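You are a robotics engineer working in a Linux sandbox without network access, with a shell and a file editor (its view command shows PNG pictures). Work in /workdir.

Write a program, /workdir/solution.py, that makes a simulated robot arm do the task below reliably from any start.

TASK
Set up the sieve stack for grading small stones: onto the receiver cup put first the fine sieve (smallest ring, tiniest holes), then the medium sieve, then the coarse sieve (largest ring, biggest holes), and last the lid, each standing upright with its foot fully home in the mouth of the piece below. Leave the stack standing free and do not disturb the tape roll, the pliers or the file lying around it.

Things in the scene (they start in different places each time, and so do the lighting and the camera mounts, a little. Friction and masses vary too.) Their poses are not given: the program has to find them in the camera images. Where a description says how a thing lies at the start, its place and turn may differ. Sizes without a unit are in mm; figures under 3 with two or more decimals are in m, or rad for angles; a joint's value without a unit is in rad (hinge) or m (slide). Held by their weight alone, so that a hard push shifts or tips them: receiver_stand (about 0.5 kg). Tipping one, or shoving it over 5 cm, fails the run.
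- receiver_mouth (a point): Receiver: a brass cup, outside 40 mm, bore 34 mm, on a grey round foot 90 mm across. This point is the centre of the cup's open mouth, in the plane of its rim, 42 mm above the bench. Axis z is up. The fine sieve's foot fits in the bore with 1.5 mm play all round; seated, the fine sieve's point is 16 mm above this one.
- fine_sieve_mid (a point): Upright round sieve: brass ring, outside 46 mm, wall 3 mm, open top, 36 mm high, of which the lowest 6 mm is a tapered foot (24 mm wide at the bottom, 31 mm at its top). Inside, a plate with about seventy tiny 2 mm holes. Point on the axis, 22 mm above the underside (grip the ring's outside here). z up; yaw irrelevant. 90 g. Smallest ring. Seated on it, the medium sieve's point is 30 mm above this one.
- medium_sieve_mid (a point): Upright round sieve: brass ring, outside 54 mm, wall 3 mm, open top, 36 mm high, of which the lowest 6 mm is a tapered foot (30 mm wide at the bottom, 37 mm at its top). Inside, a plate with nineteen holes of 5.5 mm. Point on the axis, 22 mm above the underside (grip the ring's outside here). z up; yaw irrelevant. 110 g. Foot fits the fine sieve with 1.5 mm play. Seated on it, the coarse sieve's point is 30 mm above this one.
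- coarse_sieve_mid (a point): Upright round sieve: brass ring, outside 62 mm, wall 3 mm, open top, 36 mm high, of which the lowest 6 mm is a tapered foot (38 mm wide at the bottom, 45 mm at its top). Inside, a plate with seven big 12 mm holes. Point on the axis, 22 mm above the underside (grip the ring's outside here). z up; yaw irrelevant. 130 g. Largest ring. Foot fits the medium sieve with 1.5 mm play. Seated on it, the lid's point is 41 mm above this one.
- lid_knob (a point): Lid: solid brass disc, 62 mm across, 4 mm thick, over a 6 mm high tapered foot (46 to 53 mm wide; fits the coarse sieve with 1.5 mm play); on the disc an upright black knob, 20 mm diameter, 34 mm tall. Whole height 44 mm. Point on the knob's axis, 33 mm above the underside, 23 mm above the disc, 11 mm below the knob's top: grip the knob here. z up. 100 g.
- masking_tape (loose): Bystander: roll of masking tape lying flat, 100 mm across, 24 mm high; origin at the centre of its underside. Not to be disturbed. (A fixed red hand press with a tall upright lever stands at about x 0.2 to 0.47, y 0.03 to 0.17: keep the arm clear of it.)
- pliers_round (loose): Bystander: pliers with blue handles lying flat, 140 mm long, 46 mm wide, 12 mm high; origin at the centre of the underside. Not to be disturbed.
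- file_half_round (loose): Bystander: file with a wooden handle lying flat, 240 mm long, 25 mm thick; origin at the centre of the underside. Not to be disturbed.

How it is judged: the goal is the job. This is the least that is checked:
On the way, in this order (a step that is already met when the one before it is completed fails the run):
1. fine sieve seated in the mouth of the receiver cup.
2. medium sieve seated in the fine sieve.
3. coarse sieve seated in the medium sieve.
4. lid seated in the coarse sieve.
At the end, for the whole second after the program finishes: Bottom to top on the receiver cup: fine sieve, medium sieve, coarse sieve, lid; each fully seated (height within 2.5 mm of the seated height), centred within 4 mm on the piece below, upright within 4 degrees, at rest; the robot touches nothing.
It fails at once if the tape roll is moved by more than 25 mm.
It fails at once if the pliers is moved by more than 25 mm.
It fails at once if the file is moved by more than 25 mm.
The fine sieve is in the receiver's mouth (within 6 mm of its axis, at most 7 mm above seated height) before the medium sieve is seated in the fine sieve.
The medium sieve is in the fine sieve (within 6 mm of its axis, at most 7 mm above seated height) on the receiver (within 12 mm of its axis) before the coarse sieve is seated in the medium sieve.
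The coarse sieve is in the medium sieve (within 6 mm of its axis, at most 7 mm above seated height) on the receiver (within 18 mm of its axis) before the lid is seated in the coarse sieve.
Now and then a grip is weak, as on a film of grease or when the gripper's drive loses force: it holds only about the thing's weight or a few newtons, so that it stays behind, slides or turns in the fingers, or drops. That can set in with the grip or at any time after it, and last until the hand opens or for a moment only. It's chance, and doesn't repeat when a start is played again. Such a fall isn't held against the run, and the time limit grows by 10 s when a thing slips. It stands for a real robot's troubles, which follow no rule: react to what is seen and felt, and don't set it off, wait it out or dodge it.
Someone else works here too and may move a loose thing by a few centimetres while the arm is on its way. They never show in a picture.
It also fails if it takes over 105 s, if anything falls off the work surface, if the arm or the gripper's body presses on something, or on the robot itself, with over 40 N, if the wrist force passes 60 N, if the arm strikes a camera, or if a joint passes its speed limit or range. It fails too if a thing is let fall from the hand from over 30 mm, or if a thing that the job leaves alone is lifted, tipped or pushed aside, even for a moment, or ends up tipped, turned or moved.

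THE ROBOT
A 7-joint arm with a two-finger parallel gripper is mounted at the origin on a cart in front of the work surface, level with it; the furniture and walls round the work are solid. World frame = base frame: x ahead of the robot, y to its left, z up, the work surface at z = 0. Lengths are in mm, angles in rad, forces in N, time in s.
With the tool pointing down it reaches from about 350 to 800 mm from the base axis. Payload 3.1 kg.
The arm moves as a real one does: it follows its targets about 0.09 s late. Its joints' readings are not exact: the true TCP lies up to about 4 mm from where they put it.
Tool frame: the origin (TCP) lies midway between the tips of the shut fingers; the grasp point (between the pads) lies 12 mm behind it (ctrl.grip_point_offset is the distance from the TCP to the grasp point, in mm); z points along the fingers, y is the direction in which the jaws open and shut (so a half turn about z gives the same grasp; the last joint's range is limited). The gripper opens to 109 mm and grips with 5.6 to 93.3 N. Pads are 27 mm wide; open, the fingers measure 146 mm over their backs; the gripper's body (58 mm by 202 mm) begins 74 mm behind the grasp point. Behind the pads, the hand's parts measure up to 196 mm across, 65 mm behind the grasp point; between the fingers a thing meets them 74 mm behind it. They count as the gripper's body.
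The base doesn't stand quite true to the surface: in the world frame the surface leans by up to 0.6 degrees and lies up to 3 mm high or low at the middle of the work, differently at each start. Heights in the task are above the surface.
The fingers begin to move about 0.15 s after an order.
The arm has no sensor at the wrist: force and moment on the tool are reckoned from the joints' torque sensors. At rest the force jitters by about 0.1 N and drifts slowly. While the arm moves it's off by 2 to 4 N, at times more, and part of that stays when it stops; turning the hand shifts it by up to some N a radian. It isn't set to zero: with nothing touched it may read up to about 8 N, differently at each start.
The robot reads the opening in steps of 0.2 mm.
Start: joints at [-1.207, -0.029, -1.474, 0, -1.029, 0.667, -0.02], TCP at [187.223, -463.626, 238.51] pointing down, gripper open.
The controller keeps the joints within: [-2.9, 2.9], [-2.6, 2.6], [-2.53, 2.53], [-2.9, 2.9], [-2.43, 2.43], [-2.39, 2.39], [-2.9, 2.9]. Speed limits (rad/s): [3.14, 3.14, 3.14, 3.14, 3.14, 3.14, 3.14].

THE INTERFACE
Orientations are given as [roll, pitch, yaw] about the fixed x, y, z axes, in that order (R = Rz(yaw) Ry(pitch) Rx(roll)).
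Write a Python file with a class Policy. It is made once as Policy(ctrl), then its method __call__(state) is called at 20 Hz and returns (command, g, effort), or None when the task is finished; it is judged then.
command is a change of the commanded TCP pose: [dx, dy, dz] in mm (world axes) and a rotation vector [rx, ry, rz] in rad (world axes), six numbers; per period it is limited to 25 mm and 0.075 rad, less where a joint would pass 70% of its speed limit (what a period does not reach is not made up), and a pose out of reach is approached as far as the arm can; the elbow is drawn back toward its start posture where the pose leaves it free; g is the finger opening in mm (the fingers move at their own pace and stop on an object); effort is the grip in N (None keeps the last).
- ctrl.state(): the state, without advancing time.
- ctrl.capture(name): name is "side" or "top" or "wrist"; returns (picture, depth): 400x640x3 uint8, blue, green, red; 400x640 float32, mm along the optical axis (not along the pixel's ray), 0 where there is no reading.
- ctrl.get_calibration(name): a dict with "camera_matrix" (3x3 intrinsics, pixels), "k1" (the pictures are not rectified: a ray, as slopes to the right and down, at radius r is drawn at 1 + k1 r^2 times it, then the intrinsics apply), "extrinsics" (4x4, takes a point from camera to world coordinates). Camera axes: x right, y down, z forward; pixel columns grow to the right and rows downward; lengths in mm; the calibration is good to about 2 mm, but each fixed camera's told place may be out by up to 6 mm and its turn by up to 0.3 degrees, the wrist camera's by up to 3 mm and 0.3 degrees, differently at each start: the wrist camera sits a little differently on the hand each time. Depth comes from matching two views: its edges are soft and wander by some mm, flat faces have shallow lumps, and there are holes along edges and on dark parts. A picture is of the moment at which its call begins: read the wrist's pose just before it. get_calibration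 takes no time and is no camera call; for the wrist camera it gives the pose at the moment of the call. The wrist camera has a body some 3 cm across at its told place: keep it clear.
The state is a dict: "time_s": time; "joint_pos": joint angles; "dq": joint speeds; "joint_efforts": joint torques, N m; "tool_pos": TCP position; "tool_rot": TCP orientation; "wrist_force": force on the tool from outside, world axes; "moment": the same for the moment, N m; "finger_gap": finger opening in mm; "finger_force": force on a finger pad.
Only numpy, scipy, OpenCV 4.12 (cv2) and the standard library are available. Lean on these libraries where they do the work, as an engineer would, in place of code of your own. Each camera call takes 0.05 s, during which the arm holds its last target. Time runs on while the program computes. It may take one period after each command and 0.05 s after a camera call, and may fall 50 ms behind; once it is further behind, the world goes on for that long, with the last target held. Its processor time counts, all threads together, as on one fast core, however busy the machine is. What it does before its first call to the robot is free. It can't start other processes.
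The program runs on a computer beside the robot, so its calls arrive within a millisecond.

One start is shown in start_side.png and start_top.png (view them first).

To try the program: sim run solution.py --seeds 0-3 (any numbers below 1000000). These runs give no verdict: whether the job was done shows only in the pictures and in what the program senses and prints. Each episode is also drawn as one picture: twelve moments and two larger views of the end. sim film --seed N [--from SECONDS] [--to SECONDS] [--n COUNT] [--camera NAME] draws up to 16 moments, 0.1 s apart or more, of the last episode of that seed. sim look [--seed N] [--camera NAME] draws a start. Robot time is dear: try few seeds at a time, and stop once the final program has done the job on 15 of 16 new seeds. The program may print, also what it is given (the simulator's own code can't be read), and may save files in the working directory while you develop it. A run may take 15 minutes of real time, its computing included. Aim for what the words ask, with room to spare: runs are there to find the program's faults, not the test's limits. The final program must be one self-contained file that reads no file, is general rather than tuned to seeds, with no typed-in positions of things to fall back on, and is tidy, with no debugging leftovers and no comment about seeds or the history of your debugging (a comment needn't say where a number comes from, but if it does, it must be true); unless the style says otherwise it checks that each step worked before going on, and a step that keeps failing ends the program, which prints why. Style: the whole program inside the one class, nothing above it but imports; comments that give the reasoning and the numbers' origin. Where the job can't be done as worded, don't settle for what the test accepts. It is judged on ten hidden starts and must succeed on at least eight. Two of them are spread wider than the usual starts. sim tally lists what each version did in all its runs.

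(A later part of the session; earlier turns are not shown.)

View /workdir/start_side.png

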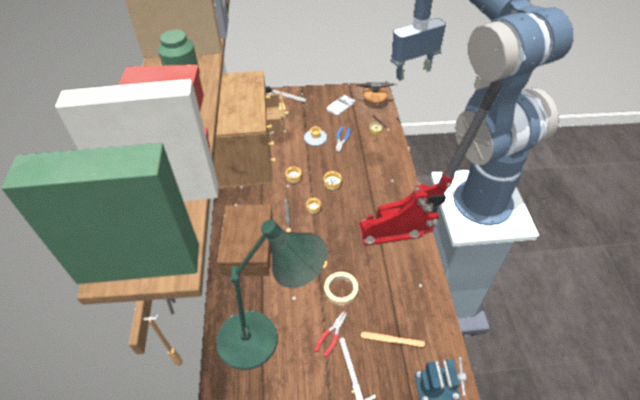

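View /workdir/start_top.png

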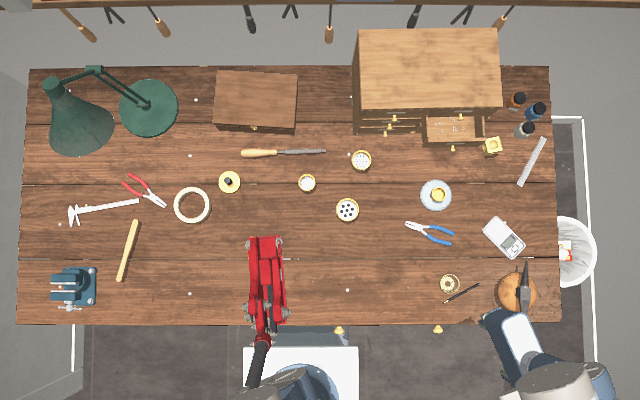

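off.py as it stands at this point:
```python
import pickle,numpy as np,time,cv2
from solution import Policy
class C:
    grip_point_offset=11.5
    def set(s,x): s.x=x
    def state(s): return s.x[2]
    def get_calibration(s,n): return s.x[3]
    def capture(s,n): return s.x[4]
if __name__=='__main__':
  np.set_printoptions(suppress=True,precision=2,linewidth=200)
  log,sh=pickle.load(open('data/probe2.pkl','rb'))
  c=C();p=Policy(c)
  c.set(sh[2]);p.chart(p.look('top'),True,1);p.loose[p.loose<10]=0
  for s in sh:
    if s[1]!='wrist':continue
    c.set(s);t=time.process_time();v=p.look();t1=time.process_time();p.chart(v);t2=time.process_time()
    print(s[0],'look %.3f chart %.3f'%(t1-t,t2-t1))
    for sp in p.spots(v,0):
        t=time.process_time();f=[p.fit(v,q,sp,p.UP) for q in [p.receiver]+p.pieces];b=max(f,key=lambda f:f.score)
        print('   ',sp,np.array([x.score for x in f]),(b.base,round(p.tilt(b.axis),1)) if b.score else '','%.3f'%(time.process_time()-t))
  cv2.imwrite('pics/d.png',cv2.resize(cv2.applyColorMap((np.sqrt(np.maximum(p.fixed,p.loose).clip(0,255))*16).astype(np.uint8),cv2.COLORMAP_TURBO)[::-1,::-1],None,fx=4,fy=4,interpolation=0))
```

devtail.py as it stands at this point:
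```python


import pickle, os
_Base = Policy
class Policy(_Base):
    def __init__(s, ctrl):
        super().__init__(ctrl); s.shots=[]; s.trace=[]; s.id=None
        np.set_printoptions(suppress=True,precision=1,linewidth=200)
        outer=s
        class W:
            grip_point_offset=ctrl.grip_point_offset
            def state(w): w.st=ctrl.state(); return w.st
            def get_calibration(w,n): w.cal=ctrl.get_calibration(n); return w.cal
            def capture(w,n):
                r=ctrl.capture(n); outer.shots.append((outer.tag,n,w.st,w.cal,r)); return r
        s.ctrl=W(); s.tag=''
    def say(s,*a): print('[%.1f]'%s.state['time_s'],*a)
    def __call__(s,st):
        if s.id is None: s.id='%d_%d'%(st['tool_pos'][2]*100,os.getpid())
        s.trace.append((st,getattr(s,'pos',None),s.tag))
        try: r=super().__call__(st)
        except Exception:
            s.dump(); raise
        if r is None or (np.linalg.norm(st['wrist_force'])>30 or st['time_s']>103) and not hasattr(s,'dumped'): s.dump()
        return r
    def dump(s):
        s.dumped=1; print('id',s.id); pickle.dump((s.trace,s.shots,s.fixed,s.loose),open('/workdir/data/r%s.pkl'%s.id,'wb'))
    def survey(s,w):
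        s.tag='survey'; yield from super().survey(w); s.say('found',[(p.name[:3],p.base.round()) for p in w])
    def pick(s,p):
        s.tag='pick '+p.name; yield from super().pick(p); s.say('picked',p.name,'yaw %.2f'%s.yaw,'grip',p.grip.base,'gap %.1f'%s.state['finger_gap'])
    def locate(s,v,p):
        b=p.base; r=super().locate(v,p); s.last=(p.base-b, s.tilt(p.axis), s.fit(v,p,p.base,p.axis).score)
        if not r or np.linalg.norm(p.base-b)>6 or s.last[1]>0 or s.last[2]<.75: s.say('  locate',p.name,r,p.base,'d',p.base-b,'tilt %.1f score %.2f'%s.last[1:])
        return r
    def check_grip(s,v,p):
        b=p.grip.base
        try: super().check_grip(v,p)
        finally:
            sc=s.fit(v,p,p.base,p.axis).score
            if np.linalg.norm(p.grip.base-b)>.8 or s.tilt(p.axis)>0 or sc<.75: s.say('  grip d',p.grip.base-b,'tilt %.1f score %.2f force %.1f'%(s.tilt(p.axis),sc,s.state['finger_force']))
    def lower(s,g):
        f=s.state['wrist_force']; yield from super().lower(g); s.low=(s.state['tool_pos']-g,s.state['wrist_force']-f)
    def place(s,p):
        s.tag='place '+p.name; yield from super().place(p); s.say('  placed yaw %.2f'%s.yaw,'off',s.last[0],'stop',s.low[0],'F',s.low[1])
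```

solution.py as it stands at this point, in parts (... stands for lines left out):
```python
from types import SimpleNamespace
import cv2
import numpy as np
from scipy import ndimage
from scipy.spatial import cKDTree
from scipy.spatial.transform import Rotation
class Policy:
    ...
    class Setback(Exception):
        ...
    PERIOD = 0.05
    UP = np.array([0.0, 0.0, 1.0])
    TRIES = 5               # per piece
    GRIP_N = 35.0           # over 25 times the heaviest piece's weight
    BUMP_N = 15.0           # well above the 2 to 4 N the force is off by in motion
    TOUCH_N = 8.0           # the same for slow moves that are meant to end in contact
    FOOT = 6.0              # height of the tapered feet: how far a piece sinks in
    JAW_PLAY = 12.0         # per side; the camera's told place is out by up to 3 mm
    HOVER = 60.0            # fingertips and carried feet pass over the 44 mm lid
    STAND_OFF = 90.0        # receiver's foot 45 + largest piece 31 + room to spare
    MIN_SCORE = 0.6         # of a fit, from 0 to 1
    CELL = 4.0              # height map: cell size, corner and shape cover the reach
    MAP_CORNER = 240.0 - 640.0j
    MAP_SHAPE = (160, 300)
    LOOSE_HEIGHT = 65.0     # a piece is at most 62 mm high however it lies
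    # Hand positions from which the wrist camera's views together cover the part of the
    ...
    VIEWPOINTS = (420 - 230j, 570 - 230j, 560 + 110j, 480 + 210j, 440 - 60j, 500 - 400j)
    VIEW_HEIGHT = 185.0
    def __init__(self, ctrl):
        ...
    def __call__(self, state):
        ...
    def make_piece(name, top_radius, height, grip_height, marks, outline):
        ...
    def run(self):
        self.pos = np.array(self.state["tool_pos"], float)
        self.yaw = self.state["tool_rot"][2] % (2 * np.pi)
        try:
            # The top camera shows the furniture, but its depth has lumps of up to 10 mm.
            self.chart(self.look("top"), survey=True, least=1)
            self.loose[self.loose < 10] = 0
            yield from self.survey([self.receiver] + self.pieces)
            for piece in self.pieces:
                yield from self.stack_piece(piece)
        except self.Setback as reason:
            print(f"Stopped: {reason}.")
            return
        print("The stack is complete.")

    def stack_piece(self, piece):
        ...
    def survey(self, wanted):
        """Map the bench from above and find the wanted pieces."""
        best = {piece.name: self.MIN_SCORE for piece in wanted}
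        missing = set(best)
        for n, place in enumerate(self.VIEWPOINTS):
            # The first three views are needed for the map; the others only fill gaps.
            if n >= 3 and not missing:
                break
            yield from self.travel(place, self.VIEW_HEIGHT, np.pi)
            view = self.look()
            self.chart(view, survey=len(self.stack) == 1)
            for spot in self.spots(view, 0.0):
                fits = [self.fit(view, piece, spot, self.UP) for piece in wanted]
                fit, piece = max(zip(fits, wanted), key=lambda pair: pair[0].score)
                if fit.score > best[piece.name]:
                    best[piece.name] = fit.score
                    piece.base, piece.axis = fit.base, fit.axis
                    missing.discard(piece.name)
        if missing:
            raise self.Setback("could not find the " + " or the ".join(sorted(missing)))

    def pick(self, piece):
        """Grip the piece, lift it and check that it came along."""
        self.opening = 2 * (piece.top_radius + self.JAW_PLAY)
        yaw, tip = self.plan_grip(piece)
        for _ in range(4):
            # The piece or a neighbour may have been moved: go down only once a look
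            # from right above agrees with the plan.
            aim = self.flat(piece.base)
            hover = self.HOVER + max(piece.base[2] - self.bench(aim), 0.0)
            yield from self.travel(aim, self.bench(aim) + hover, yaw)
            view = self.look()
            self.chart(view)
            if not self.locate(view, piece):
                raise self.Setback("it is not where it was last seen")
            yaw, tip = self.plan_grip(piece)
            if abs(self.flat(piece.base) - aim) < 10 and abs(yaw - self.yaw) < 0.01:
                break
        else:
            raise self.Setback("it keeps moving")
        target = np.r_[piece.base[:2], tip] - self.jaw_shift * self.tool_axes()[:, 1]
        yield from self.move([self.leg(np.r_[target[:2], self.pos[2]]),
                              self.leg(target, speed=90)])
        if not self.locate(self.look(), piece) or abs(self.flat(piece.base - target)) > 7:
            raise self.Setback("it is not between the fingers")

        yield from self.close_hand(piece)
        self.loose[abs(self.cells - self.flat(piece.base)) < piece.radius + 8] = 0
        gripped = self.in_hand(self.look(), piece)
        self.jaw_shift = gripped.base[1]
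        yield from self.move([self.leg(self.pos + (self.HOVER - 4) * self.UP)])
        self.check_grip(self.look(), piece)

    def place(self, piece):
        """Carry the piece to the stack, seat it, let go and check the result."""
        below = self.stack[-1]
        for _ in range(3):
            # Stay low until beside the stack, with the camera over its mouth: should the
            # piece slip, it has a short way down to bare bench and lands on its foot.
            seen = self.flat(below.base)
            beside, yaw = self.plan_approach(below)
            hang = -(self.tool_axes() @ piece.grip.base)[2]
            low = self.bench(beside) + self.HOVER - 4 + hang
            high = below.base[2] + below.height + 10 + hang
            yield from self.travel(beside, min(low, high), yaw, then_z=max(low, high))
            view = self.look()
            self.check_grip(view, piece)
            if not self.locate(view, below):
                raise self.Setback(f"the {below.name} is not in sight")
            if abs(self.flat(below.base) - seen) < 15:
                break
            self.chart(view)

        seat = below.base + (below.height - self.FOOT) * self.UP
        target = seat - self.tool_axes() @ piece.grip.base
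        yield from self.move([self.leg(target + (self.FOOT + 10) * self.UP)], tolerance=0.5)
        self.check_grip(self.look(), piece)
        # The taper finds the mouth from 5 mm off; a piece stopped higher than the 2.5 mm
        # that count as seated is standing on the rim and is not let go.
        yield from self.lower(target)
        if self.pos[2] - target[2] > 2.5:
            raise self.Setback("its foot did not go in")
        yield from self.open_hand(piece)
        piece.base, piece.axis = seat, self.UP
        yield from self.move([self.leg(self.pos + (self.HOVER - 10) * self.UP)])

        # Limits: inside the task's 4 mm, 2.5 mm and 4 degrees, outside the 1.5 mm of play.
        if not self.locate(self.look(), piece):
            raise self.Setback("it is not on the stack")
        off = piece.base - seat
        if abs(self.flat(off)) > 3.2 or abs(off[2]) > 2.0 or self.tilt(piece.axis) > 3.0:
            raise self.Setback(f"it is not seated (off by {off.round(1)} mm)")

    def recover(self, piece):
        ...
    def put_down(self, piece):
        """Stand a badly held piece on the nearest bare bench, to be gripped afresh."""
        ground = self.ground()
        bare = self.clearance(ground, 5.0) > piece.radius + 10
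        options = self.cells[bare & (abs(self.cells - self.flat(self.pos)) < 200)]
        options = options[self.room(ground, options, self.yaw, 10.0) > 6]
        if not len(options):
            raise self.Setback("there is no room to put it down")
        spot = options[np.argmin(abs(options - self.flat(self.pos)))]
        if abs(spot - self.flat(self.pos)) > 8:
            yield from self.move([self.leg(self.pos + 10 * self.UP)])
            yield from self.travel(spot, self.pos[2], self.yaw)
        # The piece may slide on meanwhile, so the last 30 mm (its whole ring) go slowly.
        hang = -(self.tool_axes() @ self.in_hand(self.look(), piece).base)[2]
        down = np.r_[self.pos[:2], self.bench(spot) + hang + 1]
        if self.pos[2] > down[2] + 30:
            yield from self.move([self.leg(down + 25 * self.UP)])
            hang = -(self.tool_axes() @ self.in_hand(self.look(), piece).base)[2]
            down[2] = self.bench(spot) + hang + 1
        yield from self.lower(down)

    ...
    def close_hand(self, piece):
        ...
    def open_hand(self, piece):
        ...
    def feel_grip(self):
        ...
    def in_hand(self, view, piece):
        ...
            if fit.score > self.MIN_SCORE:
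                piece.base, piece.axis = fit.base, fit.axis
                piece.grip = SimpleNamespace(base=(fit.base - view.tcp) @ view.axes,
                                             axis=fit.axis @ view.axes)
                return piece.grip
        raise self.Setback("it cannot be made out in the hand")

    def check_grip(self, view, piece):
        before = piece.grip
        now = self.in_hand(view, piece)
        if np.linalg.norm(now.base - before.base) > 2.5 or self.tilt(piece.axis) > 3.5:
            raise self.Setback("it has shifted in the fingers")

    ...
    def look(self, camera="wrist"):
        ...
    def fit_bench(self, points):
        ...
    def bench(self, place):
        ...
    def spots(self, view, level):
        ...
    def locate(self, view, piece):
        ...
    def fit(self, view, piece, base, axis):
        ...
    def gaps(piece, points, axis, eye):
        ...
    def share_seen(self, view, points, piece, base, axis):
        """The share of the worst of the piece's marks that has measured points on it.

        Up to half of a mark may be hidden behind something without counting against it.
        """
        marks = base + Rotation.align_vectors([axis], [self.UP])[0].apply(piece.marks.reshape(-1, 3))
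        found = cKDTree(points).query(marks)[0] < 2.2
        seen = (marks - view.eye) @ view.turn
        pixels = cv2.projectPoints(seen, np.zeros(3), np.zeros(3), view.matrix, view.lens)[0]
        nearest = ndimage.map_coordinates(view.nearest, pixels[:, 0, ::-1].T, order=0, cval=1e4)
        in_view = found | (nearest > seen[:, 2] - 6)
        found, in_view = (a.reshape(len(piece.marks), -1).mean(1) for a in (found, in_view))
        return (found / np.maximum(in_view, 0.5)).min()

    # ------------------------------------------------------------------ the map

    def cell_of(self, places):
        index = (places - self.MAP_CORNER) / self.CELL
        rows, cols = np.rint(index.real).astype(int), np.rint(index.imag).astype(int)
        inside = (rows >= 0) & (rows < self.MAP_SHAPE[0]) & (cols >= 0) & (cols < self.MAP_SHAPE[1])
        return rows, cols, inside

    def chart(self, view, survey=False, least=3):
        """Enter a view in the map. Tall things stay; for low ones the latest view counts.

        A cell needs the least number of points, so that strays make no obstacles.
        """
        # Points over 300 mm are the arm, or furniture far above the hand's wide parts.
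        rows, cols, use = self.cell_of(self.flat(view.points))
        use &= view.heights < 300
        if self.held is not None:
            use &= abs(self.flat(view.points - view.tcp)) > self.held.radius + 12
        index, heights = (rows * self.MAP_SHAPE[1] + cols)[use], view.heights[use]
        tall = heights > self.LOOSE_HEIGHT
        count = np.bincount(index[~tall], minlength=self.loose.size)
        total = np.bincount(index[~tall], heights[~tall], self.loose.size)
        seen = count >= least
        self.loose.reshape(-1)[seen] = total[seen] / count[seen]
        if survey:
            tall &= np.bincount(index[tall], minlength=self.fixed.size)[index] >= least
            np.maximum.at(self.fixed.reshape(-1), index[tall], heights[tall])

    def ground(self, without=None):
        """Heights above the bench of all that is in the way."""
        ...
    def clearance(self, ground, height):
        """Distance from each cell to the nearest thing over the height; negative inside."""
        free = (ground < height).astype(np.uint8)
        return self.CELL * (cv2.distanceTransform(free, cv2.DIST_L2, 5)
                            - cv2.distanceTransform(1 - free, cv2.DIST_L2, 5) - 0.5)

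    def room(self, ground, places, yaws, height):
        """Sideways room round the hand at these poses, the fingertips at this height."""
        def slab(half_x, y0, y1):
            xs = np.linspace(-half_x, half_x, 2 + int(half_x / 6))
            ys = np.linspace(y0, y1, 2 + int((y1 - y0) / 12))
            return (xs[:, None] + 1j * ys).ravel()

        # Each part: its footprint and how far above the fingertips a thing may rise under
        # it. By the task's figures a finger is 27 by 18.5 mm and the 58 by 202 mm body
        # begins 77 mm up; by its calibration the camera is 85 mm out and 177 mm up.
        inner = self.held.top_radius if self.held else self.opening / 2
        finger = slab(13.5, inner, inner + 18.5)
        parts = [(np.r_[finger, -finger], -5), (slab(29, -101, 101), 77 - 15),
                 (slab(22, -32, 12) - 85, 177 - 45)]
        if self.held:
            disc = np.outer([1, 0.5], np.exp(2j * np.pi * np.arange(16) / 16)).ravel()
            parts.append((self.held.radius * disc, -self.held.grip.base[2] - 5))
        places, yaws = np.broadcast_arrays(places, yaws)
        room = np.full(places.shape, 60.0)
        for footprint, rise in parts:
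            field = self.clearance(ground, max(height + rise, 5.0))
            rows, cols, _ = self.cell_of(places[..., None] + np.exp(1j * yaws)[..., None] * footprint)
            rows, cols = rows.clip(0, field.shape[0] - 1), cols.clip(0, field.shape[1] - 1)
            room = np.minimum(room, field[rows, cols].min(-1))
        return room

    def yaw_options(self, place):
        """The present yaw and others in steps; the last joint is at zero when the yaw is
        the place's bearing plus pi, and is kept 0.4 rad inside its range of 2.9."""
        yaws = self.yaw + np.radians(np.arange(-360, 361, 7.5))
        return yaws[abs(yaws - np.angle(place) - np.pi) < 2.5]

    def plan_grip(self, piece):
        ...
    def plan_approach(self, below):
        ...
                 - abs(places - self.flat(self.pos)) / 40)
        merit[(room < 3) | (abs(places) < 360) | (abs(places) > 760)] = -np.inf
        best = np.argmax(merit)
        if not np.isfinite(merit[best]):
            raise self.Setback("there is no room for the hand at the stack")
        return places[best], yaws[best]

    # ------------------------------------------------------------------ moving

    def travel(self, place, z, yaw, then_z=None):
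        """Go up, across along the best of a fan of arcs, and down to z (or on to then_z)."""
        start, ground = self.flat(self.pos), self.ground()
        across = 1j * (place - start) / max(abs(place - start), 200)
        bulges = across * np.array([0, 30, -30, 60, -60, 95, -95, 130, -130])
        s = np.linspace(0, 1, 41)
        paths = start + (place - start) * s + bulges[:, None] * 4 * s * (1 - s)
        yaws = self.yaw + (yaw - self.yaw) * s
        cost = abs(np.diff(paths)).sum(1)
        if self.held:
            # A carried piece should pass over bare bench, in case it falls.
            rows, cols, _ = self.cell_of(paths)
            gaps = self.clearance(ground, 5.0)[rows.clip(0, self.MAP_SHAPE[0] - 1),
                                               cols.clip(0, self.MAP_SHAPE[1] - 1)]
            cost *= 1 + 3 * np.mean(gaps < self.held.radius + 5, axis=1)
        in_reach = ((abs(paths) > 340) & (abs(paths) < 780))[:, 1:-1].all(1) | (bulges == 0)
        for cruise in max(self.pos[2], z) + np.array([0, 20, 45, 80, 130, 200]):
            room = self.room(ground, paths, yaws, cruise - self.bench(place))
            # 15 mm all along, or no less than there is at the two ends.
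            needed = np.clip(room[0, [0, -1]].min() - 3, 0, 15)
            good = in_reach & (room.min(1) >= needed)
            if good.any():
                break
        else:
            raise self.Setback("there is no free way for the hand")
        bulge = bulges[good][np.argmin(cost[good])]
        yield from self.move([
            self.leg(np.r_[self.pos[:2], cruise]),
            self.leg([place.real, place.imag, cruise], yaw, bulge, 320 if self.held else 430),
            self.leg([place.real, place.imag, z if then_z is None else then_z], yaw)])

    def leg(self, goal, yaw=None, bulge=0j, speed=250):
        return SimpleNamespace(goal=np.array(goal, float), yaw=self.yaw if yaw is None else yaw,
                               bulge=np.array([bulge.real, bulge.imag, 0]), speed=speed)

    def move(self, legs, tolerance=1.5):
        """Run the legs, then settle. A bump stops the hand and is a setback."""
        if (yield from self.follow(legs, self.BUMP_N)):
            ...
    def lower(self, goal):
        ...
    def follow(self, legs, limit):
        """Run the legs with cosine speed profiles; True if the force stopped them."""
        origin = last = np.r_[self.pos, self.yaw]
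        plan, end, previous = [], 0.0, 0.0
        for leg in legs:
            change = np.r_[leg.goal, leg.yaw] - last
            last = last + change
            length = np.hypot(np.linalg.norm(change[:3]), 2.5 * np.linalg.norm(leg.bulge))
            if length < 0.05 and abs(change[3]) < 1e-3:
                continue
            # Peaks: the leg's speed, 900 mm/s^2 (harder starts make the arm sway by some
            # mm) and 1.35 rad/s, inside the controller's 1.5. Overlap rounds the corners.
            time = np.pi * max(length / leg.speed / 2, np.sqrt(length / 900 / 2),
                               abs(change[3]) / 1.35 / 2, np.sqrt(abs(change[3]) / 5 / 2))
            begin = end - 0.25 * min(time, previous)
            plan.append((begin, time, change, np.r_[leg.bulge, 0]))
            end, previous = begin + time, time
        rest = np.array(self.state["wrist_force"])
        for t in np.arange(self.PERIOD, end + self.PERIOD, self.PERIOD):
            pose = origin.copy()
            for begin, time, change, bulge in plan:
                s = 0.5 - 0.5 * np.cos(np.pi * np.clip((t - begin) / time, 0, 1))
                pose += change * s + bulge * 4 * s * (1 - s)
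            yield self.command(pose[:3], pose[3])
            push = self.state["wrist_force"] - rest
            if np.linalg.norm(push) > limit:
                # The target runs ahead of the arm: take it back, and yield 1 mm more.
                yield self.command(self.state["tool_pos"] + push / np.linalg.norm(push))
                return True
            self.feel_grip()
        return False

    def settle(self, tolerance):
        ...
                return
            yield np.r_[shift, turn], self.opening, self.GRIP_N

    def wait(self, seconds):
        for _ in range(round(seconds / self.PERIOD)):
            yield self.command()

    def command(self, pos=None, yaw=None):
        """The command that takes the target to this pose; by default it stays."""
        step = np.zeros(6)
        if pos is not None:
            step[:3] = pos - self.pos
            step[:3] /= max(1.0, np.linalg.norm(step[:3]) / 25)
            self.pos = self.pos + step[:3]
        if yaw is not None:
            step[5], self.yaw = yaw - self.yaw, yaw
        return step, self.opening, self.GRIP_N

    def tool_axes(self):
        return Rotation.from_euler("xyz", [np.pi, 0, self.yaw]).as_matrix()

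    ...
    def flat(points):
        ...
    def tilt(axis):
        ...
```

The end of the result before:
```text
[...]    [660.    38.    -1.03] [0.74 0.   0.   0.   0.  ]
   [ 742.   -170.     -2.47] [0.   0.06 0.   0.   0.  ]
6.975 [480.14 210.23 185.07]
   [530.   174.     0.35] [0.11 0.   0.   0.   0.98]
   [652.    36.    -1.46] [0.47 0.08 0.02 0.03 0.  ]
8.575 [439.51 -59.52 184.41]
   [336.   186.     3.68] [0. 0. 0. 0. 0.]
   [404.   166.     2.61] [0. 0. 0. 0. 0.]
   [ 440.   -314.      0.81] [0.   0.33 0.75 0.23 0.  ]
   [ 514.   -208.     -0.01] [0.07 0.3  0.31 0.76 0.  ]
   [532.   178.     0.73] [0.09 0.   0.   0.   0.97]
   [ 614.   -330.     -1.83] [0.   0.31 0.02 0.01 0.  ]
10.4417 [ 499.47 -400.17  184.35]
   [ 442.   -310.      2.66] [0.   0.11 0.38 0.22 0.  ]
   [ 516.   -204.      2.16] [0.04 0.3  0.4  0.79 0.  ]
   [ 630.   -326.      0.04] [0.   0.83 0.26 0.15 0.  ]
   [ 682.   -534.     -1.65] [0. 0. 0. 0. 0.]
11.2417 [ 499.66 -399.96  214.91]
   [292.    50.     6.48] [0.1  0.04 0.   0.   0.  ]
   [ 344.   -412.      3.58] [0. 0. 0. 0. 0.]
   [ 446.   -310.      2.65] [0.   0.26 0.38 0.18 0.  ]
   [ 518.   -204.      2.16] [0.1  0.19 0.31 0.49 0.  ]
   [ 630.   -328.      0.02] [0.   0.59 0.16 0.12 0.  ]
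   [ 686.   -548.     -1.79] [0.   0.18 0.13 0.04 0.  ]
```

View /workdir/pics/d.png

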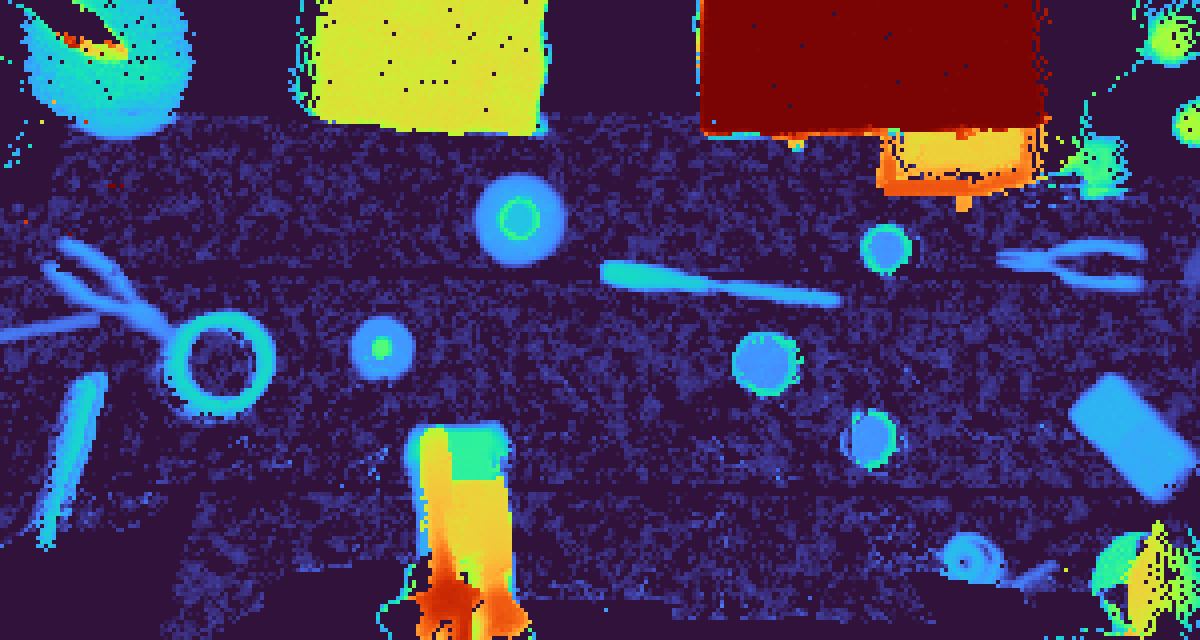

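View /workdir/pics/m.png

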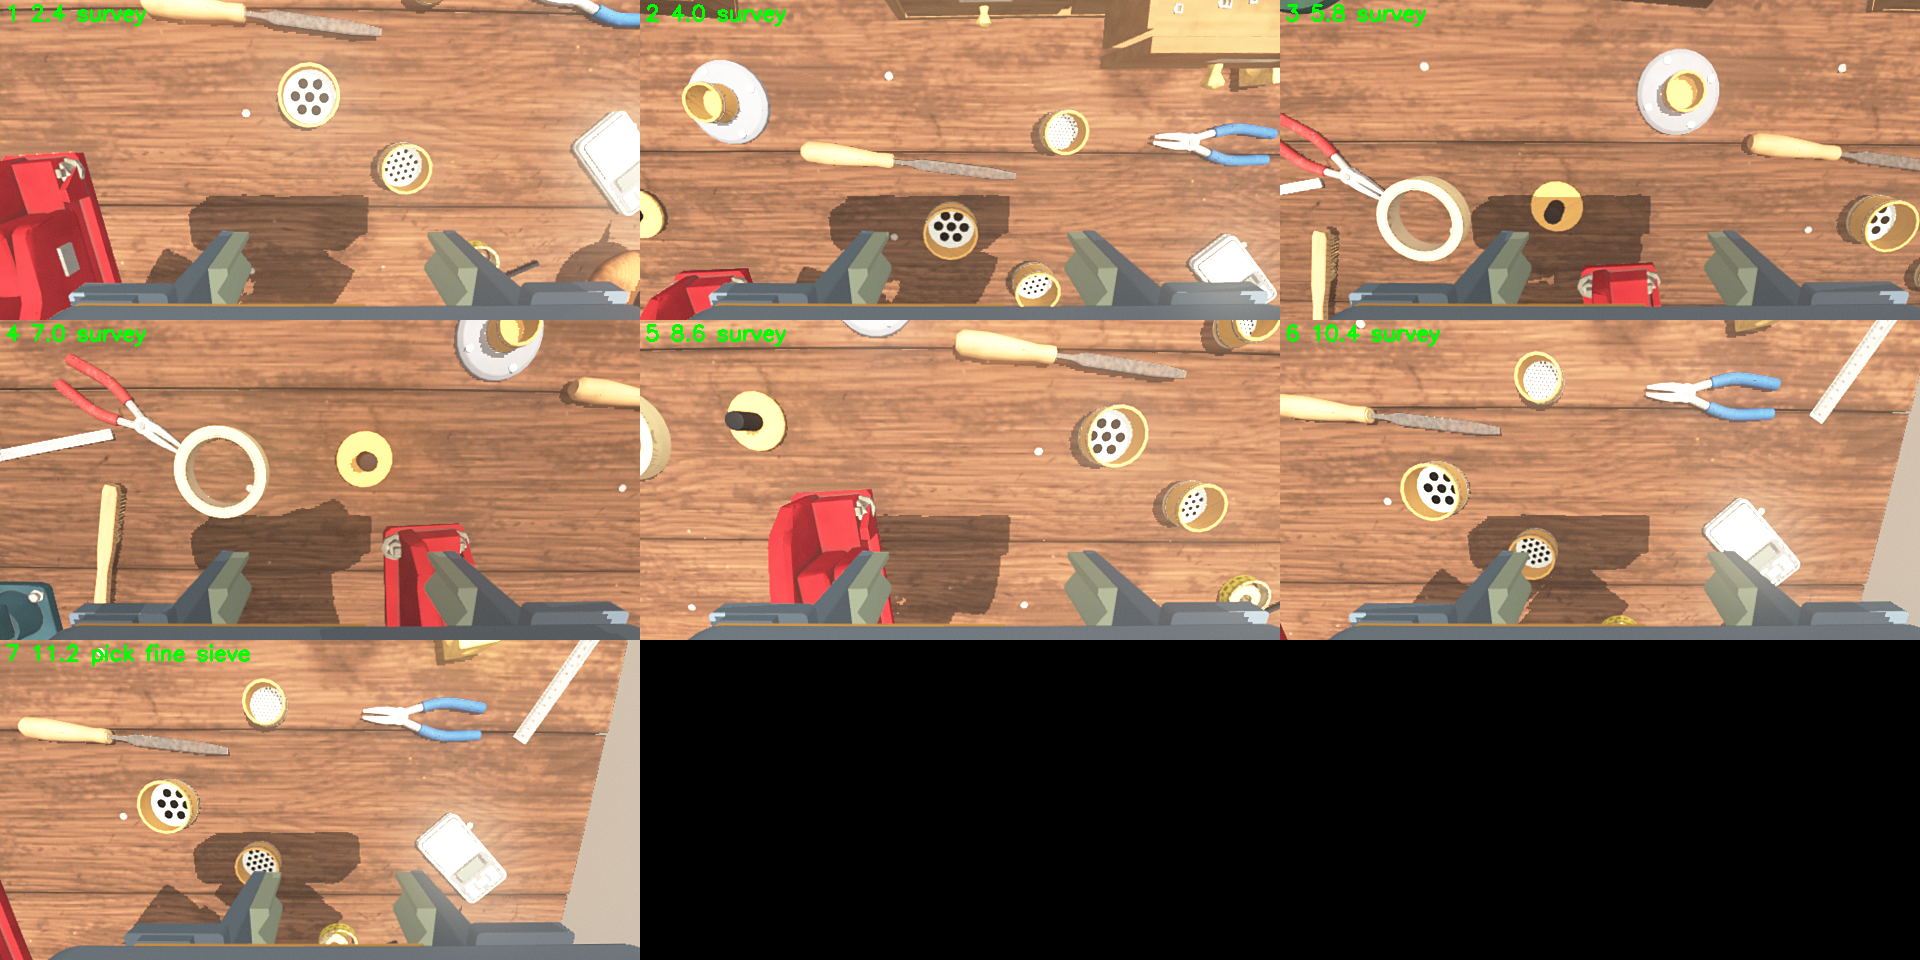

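```bash
cd /workdir; python3 - <<'E'
s=open('solution.py').read()
def rep(a,b):
    global s
    assert s.count(a)==1,a
    s=s.replace(a,b)
rep("""        marks = base + Rotation.align_vectors([axis], [self.UP])[0].apply(piece.marks.reshape(-1, 3))
        found = cKDTree(points).query(marks)[0] < 2.2
        seen = (marks - view.eye) @ view.turn
""","""        turn = Rotation.align_vectors([axis], [self.UP])[0].as_matrix()
        marks = piece.marks.reshape(-1, 3)
        # From afar a thin rim reads some mm too low, so heights count a quarter.
        squash = np.array([1, 1, 0.25])
        found = cKDTree((points - base) @ turn * squash).query(marks * squash)[0] < 2.2
        seen = (base + marks @ turn.T - view.eye) @ view.turn
""")
rep("""        return self.CELL * (cv2.distanceTransform(free, cv2.DIST_L2, 5)
                            - cv2.distanceTransform(1 - free, cv2.DIST_L2, 5) - 0.5)""",
"""        cells = (cv2.distanceTransform(free, cv2.DIST_L2, 5)
                 - cv2.distanceTransform(1 - free, cv2.DIST_L2, 5))
        return self.CELL * (cells.clip(-100, 100) - 0.5)""")
rep("(slab(29, -101, 101), 77 - 15)","(slab(29, -101, 101), 77 - 10)")
rep("(slab(22, -32, 12) - 85, 177 - 45)","(slab(16, -26, 6) - 85, 177 - 15 - 10)")
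rep("np.pi) < 2.5]","np.pi) < 2.75]")
rep("kept 0.4 rad","kept 0.15 rad")
open('solution.py','w').write(s)
E
python3 off.py | cut -c1-60 | grep -v "look\|\[0. 0. 0"| head -24;  python3 - <<'E'
import pickle,numpy as np,glob
from off import *
np.set_printoptions(suppress=True,precision=2,linewidth=200)
tr,sh,fx,lo=pickle.load(open(glob.glob('data/r*1415*')[0],'rb'))
c=C();p=Policy(c)
for s in sh[1:8]:
    c.set(s);v=p.look();print(s[2]['time_s'],s[2]['tool_pos'])
    for sp in p.spots(v,0):
        f=[p.fit(v,q,sp,p.UP) for q in [p.receiver]+p.pieces];print('  ',sp,np.array([x.score for x in f]))
p.fixed,p.loose=fx,lo;p.yaw=np.pi;q=p.pieces[0];q.base=np.array([630,-327,0.]);p.opening=70
y=p.yaw_options(630-327j);print(np.c_[y,p.room(p.ground(q),630-327j,y,10.5)].T); print(fx[110:114,55:80].max(0),p.plan_grip(q))
E
```

```text
    [ 446.   -306.      2.76] [0.05 0.41 0.91 0.21 0.  ] (ar
    [ 522.   -204.      2.88] [0.09 0.3  0.33 0.72 0.  ] (ar
    [ 440.   -310.      1.71] [0.19 0.44 0.94 0.28 0.  ] (ar
    [ 518.   -204.      1.31] [0.15 0.3  0.43 0.95 0.  ] (ar
    [ 626.   -324.     -0.68] [0.   0.43 0.35 0.23 0.  ] (ar
    [ 442.  -310.     1.7] [0.22 0.44 0.98 0.29 0.  ] (array
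    [ 518.   -198.      1.37] [0.04 0.29 0.45 0.98 0.  ] (ar
    [ 442.   -310.      1.25] [0.   0.4  0.97 0.36 0.  ] (ar
    [ 520.  -204.     0.9] [0.07 0.34 0.44 0.96 0.  ] (array
    [ 442.   -310.      1.67] [0.   0.48 0.98 0.39 0.  ] (ar
    [ 516.   -206.      1.11] [0.   0.33 0.45 0.97 0.  ] (ar
    [ 618.   -318.     -0.81] [0.   0.21 0.06 0.03 0.  ] (ar
    [ 442.   -312.      1.69] [0.03 0.45 0.83 0.46 0.  ] (ar
    [ 518.   -206.      1.08] [0.16 0.18 0.37 0.99 0.  ] (ar
    [ 444.   -312.      1.74] [0.   0.44 0.83 0.41 0.  ] (ar
    [ 520.   -210.      1.11] [0.19 0.26 0.36 0.99 0.  ] (ar
    [ 516.   -176.      1.33] [0.   0.12 0.   0.19 0.  ] (ar
    [ 442.   -312.      1.66] [0.04 0.5  0.98 0.43 0.  ] (ar
    [ 522.   -202.      1.07] [0.03 0.   0.   0.   0.  ] (ar
    [ 548.   -194.      1.79] [0.17 0.04 0.   0.02 0.  ] (ar
    [ 630.   -328.      0.03] [0.   0.94 0.33 0.19 0.  ] (ar
    [ 684.   -518.     -1.55] [0.17 0.   0.08 0.02 0.06] (ar
    [532.   176.     2.21] [0.15 0.07 0.   0.   0.98] (array
    [ 628.   -326.     -0.68] [0.   0.56 0.14 0.03 0.  ] (ar
2.4 [ 420.39 -230.11  185.91]
   [ 318.   -568.      1.73] [0.   0.   0.09 0.09 0.  ]
   [ 440.   -308.      1.16] [0.03 0.37 0.89 0.31 0.  ]
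   [ 516.   -206.      0.54] [0.04 0.14 0.37 0.94 0.  ]
4.025 [ 569.87 -230.06  185.32]
   [436.   102.     4.03] [0.09 0.   0.05 0.09 0.05]
   [ 444.   -310.      2.37] [0.   0.46 0.86 0.36 0.  ]
   [ 434.   -598.      1.45] [0.06 0.   0.   0.   0.05]
   [ 516.   -206.      1.68] [0.15 0.3  0.39 0.93 0.  ]
   [ 628.   -328.     -0.46] [0.   0.91 0.25 0.19 0.  ]
   [660.    44.     0.44] [0.92 0.19 0.06 0.   0.17]
   [ 680.   -462.     -1.75] [0. 0. 0. 0. 0.]
   [ 686.   -526.     -2.07] [0.04 0.   0.06 0.03 0.07]
   [750.    52.    -0.89] [0.03 0.07 0.06 0.06 0.03]
5.8167 [559.3  110.29 184.32]
   [ 512.   -208.      1.08] [0.09 0.32 0.4  0.88 0.  ]
   [530.  174.    1.1] [0.15 0.   0.   0.   0.97]
   [660.    38.    -1.03] [0.94 0.29 0.15 0.1  0.  ]
   [ 742.   -170.     -2.47] [0.   0.09 0.   0.   0.  ]
6.975 [480.14 210.23 185.07]
   [530.   174.     0.35] [0.14 0.   0.   0.   0.98]
   [652.    36.    -1.46] [0.51 0.1  0.07 0.05 0.19]
8.575 [439.51 -59.52 184.41]
   [336.   186.     3.68] [0. 0. 0. 0. 0.]
   [404.   166.     2.61] [0. 0. 0. 0. 0.]
   [ 440.   -314.      0.81] [0.   0.36 0.9  0.25 0.  ]
   [ 514.   -208.     -0.01] [0.07 0.33 0.42 0.92 0.  ]
   [532.   178.     0.73] [0.12 0.   0.   0.   0.97]
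   [ 614.   -330.     -1.83] [0.   0.31 0.06 0.06 0.  ]
10.4417 [ 499.47 -400.17  184.35]
   [ 442.   -310.      2.66] [0.   0.45 0.92 0.4  0.  ]
   [ 516.   -204.      2.16] [0.04 0.34 0.43 0.91 0.  ]
   [ 630.   -326.      0.04] [0.   0.91 0.29 0.22 0.  ]
   [ 682.   -534.     -1.65] [0. 0. 0. 0. 0.]
11.2417 [ 499.66 -399.96  214.91]
   [292.    50.     6.48] [0.14 0.11 0.07 0.07 0.  ]
   [ 344.   -412.      3.58] [0.   0.   0.   0.   0.04]
   [ 446.   -310.      2.65] [0.04 0.62 0.88 0.48 0.  ]
   [ 518.   -204.      2.16] [0.14 0.26 0.45 0.91 0.  ]
   [ 630.   -328.      0.02] [0.   0.88 0.28 0.21 0.  ]
   [ 686.   -548.     -1.79] [0.   0.24 0.17 0.09 0.  ]
[[  0.     0.13   0.26   0.39   0.52   0.65   0.79   0.92   1.05   1.18   1.31   1.44   1.57   1.7    1.83   1.96   2.09   2.23   2.36   2.49   2.62   2.75   2.88   3.01   3.14   3.27   3.4    3.53
    3.67   3.8    3.93   4.06   4.19   4.32   4.45   4.58   4.71   4.84   4.97   5.11   5.24   5.37]
 [  2.    -6.   -10.   -10.   -10.   -14.   -18.79 -19.58 -19.58 -18.   -19.58 -21.99 -14.79 -16.39 -13.2  -14.   -10.   -10.    -7.6   -7.6  -10.   -10.    -6.    -6.     2.    -6.   -10.   -10.
  -10.   -14.   -18.79 -19.58 -19.58 -18.   -19.58 -21.99 -14.79 -16.39 -13.2  -14.    -6.     2.  ]]
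[160.48 159.92 164.72 166.88 167.1  167.25 167.33 167.09 167.02 167.66 167.   166.99 167.49 167.47 167.71 167.32 167.68 167.09 167.35 167.22 167.23 167.6  167.64 166.86 153.64] (np.float64(3.141592653589793), np.float64(15.5))
```

```bash
cd /workdir; python3 - <<'E'
s=open('solution.py').read()
def rep(a,b):
    global s
    assert s.count(a)==1,a
    s=s.replace(a,b)
def between(a,b,new):
    global s
    i=s.index(a);j=s.index(b,i);s=s[:i]+new+s[j:]
rep("    STAND_OFF = 90.0        # receiver's foot 45 + largest piece 31 + room to spare","    STAND_OFF = 100.0       # receiver's foot 45 + largest piece 31 + a finger 18.5")
rep("""        self.yaw = self.state["tool_rot"][2] % (2 * np.pi)
""","""        self.yaw, self.lean = self.state["tool_rot"][2] % (2 * np.pi), 0.0
""")
between("        yaw, tip = self.plan_grip(piece)\n        for _","        yield from self.close_hand",'''        grip = self.plan_grip(piece)
        for _ in range(4):
            # The piece or a neighbour may have been moved: go down only once a look
            # from right above agrees with the plan.
            aim = self.flat(grip.tcp)
            hover = max(piece.base[2], self.bench(aim)) + self.HOVER
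            yield from self.travel(aim, hover, grip.yaw, grip.lean)
            view = self.look()
            self.chart(view)
            if not self.locate(view, piece):
                raise self.Setback("it is not where it was last seen")
            grip = self.plan_grip(piece)
            if abs(self.flat(grip.tcp) - aim) < 10 and np.allclose(
                    (grip.yaw, grip.lean), (self.yaw, self.lean)):
                break
        else:
            raise self.Setback("it keeps moving")
        target = grip.tcp - self.jaw_shift * self.tool_axes()[:, 1]
        yield from self.move([self.leg(np.r_[target[:2], self.pos[2]]),
                              self.leg(target, speed=90)])
        seen = piece.base
        if not self.locate(self.look(), piece) or np.linalg.norm(piece.base - seen) > 6:
            raise self.Setback("it is not between the fingers")

''')
rep("""            # Stay low until beside the stack, with the camera over its mouth: should the
            # piece slip, it has a short way down to bare bench and lands on its foot.""",
"""            # Stay low until beside the stack, its mouth in the camera's view: should the
            # piece slip, it has a short way down to bare bench and lands on its foot.""")
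rep("""            hang = -(self.tool_axes() @ piece.grip.base)[2]
            low = self.bench(beside) + self.HOVER - 4 + hang
            high = below.base[2] + below.height + 10 + hang
            yield from self.travel(beside, min(low, high), yaw, then_z=max(low, high))
""","""            low = self.bench(beside) + self.HOVER - 4 + self.hang()
            high = max(low, below.base[2] + below.height + 10 + self.hang())
            yield from self.travel(beside, low, yaw, self.lean, then_z=high)
""")
rep("options, self.yaw, 10.0) > 6]","options, self.yaw, self.lean, 10.0) > 6]")
rep("self.travel(spot, self.pos[2], self.yaw)","self.travel(spot, self.pos[2], self.yaw, self.lean)")
rep("self.travel(place, self.VIEW_HEIGHT, np.pi)","self.travel(place, self.VIEW_HEIGHT, np.pi, 0.0)")
between("        # The piece may slide on meanwhile","    # -----",'''        # The piece may be sliding on, so it is measured again before the slow last part.
        for gap in (25, 1):
            self.in_hand(self.look(), piece)
            down = np.r_[self.pos[:2], self.bench(spot) + self.hang() + gap]
            if gap == 1:
                yield from self.lower(down)
            elif down[2] < self.pos[2]:
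                yield from self.move([self.leg(down)])

''')
rep("    def check_grip(",'''    def hang(self):
        """How far the held piece's underside is below the fingertips."""
        return -(self.tool_axes() @ self.held.grip.base)[2]

    def check_grip(''')
rep("""            np.maximum.at(self.fixed.reshape(-1), index[tall], heights[tall])
""","""            np.maximum.at(self.fixed.reshape(-1), index[tall], heights[tall])
            # Hollows narrower than 70 mm, such as an open drawer, count as filled.
            self.fixed = ndimage.grey_closing(self.fixed, round(70 / self.CELL))
""")
between("    def room(","    # ------------------------------------------------------------------ moving",'''    def room(self, ground, places, yaws, lean, height):
        """Sideways room round the hand at these poses, the fingertips at this height."""
        def part(x, half_x, y0, y1, up, margin):
            """A level face of the hand: its footprint, and how high a thing under it may be."""
            xs = x + np.linspace(-half_x, half_x, 2 + int(half_x / 6))
            ys = np.linspace(y0, y1, 2 + int((y1 - y0) / 12))
            leaning = (xs + 1j * up) * np.exp(-1j * lean)
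            return (leaning.real[:, None] + 1j * ys).ravel(), leaning.imag.min() - margin

        # By the task's figures a finger is 27 by 18.5 mm and the 58 by 202 mm body begins
        # 77 mm up; by its calibration the 30 mm camera is 85 mm out and 177 mm up.
        inner = self.held.top_radius if self.held else self.opening / 2
        parts = [part(0, 13.5, inner, inner + 18.5, 0, 5), part(0, 13.5, -inner - 18.5, -inner, 0, 5),
                 part(0, 29, -101, 101, 77, 10), part(-85, 16, -26, 6, 177 - 15, 10)]
        if lean:
            parts += [part(0, 29, -101, 101, up, 10) for up in (130, 180)]
        if self.held:
            disc = np.outer([1, 0.5], np.exp(2j * np.pi * np.arange(16) / 16)).ravel()
            parts.append((self.held.radius * disc, -self.hang() - 5))
        places, yaws = np.broadcast_arrays(places, yaws)
        room = np.full(places.shape, 60.0)
        for footprint, rise in parts:
            field = self.clearance(ground, max(height + rise, 5.0))
            under = places[..., None] + np.exp(1j * yaws)[..., None] * footprint
            room = np.minimum(room, field[self.cell_of(under)[:2]].min(-1))
        return room

    def yaw_options(self, place):
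        """The present yaw and others in steps; the last joint is at zero when the yaw is
        the place's bearing plus pi, and is kept 0.15 rad inside its range of 2.9."""
        yaws = self.yaw + np.radians(np.arange(-360, 361, 5))
        return yaws[abs(yaws - np.angle(place) - np.pi) < 2.75]

    def plan_grip(self, piece):
        """The hand's pose for gripping the piece: enough room first, then little turning.

        In a tight spot a higher grip keeps the fingers above low neighbours, and a lean
        about the jaws' axis takes the hand's body and the camera away from furniture.
        """
        point = piece.base + piece.grip_height * piece.axis
        ground, yaws = self.ground(without=piece), self.yaw_options(self.flat(point))
        back = self.ctrl.grip_point_offset
        options = []
        for extra, lean, penalty in ((0, 0.0, 0), (8, 0.0, 4), (3, 0.35, 7)):
            places = self.flat(point) - back * np.sin(lean) * np.exp(1j * yaws)
            z = point[2] + extra - back * np.cos(lean)
            room = self.room(ground, places, yaws, lean, z - self.bench(self.flat(point)))
            turn = abs(yaws - self.yaw) + abs(lean - self.lean)
            merit = np.minimum(room, 15) - penalty - 2 * turn - 3 * (turn > 0.01)
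            options += [SimpleNamespace(tcp=np.array([place.real, place.imag, z]), yaw=yaw,
                                        lean=lean, merit=m)
                        for place, yaw, m, r in zip(places, yaws, merit, room) if r > 3]
        if not options:
            raise self.Setback("there is no room for the hand")
        return max(options, key=lambda option: option.merit)

    def plan_approach(self, below):
        """Where beside the stack to rise, and the hand's yaw there and at the stack.

        The stack is best on the camera's side of the hand, but is seen up to a right angle
        from there.
        """
        centre, ground, hang = self.flat(below.base), self.ground(), self.hang()
        yaws, aside = np.meshgrid(self.yaw_options(centre), np.radians(np.arange(-90, 91, 30)))
        places = centre + self.STAND_OFF * np.exp(1j * (yaws + aside))
        seated = below.base[2] + below.height - self.FOOT + hang - self.bench(centre)
        room = np.min([self.room(ground, places, yaws, self.lean, self.HOVER - 4 + hang),
                       self.room(self.fixed, (centre + places) / 2, yaws, self.lean, seated),
                       self.room(self.fixed, centre, yaws, self.lean, seated)], axis=0)
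        # Best is a spot where the piece could also be put down and gripped again.
        bare = self.room(ground, places, yaws, self.lean, hang)
        merit = (3 * np.minimum(room, 20) + np.clip(bare, -15, 10) - 6 * abs(aside)
                 - 4 * abs(yaws - self.yaw) - abs(places - self.flat(self.pos)) / 40)
        usable = ((room > 3) & (abs(places) > 360) & (abs(places) < 740)
                  & (abs(yaws - np.angle(places) - np.pi) < 2.75))
        if not usable.any():
            raise self.Setback("there is no room for the hand at the stack")
        best = np.argmax(merit[usable])
        return places[usable][best], yaws[usable][best]

''')
rep("""        inside = (rows >= 0) & (rows < self.MAP_SHAPE[0]) & (cols >= 0) & (cols < self.MAP_SHAPE[1])
        return rows, cols, inside""","""        row, col = rows.clip(0, self.MAP_SHAPE[0] - 1), cols.clip(0, self.MAP_SHAPE[1] - 1)
        return row, col, (row == rows) & (col == cols)""")
rep("    def cell_of(self, places):\n",'''    def cell_of(self, places):
        """Row and column of the nearest cell, and whether the place is on the map."""
''')
rep("def travel(self, place, z, yaw, then_z=None)","def travel(self, place, z, yaw, lean, then_z=None)")
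rep("""            rows, cols, _ = self.cell_of(paths)
            gaps = self.clearance(ground, 5.0)[rows.clip(0, self.MAP_SHAPE[0] - 1),
                                               cols.clip(0, self.MAP_SHAPE[1] - 1)]
""","""            gaps = self.clearance(ground, 5.0)[self.cell_of(paths)[:2]]
""")
between("        for cruise in max(","    def move(",'''        for cruise in max(self.pos[2], z) + np.array([0, 20, 45, 80, 130, 200]):
            room = np.min([self.room(ground, paths, yaws, one, cruise - self.bench(place))
                           for one in {self.lean, lean}], axis=0)
            # 15 mm all along, or hardly less than there is at the two ends.
            needed = np.clip(room[0, [0, -1]].min() - 3, 3, 15)
            good = in_reach & (room.min(1) >= needed)
            if good.any():
                break
        else:
            raise self.Setback("there is no free way for the hand")
        bulge = bulges[good][np.argmin(cost[good])]
        yield from self.move([
            self.leg(np.r_[self.pos[:2], cruise]),
            self.leg([place.real, place.imag, cruise], 320 if self.held else 430, (yaw, lean), bulge),
            self.leg([place.real, place.imag, z if then_z is None else then_z], angles=(yaw, lean))])

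    def leg(self, goal, speed=250, angles=None, bulge=0j):
        """A stretch to a position and (yaw, lean), bowed out sideways by the bulge."""
        return SimpleNamespace(goal=np.r_[goal, angles or (self.yaw, self.lean)], speed=speed,
                               bulge=np.array([bulge.real, bulge.imag, 0, 0, 0]))

''')
rep("np.r_[self.pos, self.yaw]\n","np.r_[self.pos, self.yaw, self.lean]\n")
rep("""            change = np.r_[leg.goal, leg.yaw] - last
            last = last + change
""","""            change, last = leg.goal - last, leg.goal
            angle = np.linalg.norm(change[3:])
""")
rep("abs(change[3]) < 1e-3","angle < 1e-3")
rep("abs(change[3]) / 1.35 / 2, np.sqrt(abs(change[3]) / 5 / 2))","angle / 1.35 / 2, np.sqrt(angle / 5 / 2))")
rep("np.r_[leg.bulge, 0]))","leg.bulge))")
rep("self.command(pose[:3], pose[3])","self.command(pose[:3], pose[3:])")
rep("pos=None, yaw=None","pos=None, angles=None")
rep("""        if yaw is not None:
            step[5], self.yaw = yaw - self.yaw, yaw
""","""        if angles is not None:
            before = self.tool_axes()
            self.yaw, self.lean = angles
            step[3:] = Rotation.from_matrix(self.tool_axes() @ before.T).as_rotvec()
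""")
rep("[np.pi, 0, self.yaw]","[np.pi, self.lean, self.yaw]")
open('solution.py','w').write(s)
E
sed -i "s/'yaw %.2f'%s.yaw,'grip'/'yaw %.2f lean %.2f'%(s.yaw,s.lean),'grip'/" devtail.py
python3 - <<'E'
import pickle,numpy as np,glob,time
from off import *
from types import SimpleNamespace as N
np.set_printoptions(suppress=True,precision=2,linewidth=200)
tr,sh,fx,lo=pickle.load(open(glob.glob('data/r*1415*')[0],'rb'))
c=C();p=Policy(c);c.set(sh[0]);p.chart(p.look('top'),True,1);p.loose[p.loose<10]=0
for s in sh[1:4]: c.set(s);p.chart(p.look(),True)
p.yaw=np.pi;p.lean=0;q=p.pieces[0];p.opening=70;q.axis=p.UP;p.loose[:]=0
for b in ((630,-327),(650,-340),(655,-370),(690,-200),(710,100),(500,100),(400,0)):
  q.base=np.array([*b,0.]);t=time.process_time()
  try:print(b,p.plan_grip(q),time.process_time()-t)
  except Exception as e:print(b,e)
p.held=q;q.grip=N(base=np.array([0,0,10.]));p.pos=np.array([500,0,60.])
for b in ((630,-327),(640,-370),(680,-200),(700,100),(510,100),(400,-20),(360,-250)):
  p.receiver.base=np.array([*b,0.]);t=time.process_time()
  try:print(b,p.plan_approach(p.receiver),time.process_time()-t)
  except Exception as e:print(b,e)
E
```

```text
(630, -327) namespace(tcp=array([ 630. , -327. ,   18.5]), yaw=np.float64(2.9670597283903604), lean=0.0, merit=np.float64(6.6509341496011345)) 0.007421099999999958
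(650, -340) namespace(tcp=array([ 653.71, -341.35,   14.2 ]), yaw=np.float64(2.792526803190927), lean=0.35, merit=np.float64(3.601868299202268)) 0.006945429999999808
(655, -370) there is no room for the hand
(690, -200) namespace(tcp=array([ 693.94, -200.  ,   14.2 ]), yaw=np.float64(3.141592653589793), lean=0.35, merit=np.float64(-0.7000000000000002)) 0.006617749999999978
(710, 100) namespace(tcp=array([713.94, 100.  ,  14.2 ]), yaw=np.float64(3.141592653589793), lean=0.35, merit=np.float64(3.3)) 0.006767300000000143
(500, 100) namespace(tcp=array([500. , 100. ,  10.5]), yaw=np.float64(3.141592653589793), lean=0.0, merit=np.float64(15.0)) 0.0070551699999998885
(400, 0) namespace(tcp=array([400. ,   0. ,  10.5]), yaw=np.float64(2.181661564992912), lean=0.0, merit=np.float64(10.080137822806238)) 0.006924989999999909
(630, -327) (np.complex128(531.5192246987792-309.635182233307j), np.float64(2.9670597283903604)) 0.014018050000000004
(640, -370) there is no room for the hand at the stack
(680, -200) there is no room for the hand at the stack
(700, 100) (np.complex128(600+100.00000000000001j), np.float64(3.141592653589793)) 0.013120840000000022
(510, 100) (np.complex128(484.11809548974793+3.4074173710931746j), np.float64(3.4033920413889427)) 0.013636439999999972
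(400, -20) (np.complex128(391.2844257252342-119.61946980917456j), np.float64(4.625122517784973)) 0.013289330000000099
(360, -250) (np.complex128(260-250j), np.float64(3.141592653589793)) 0.01337853
```

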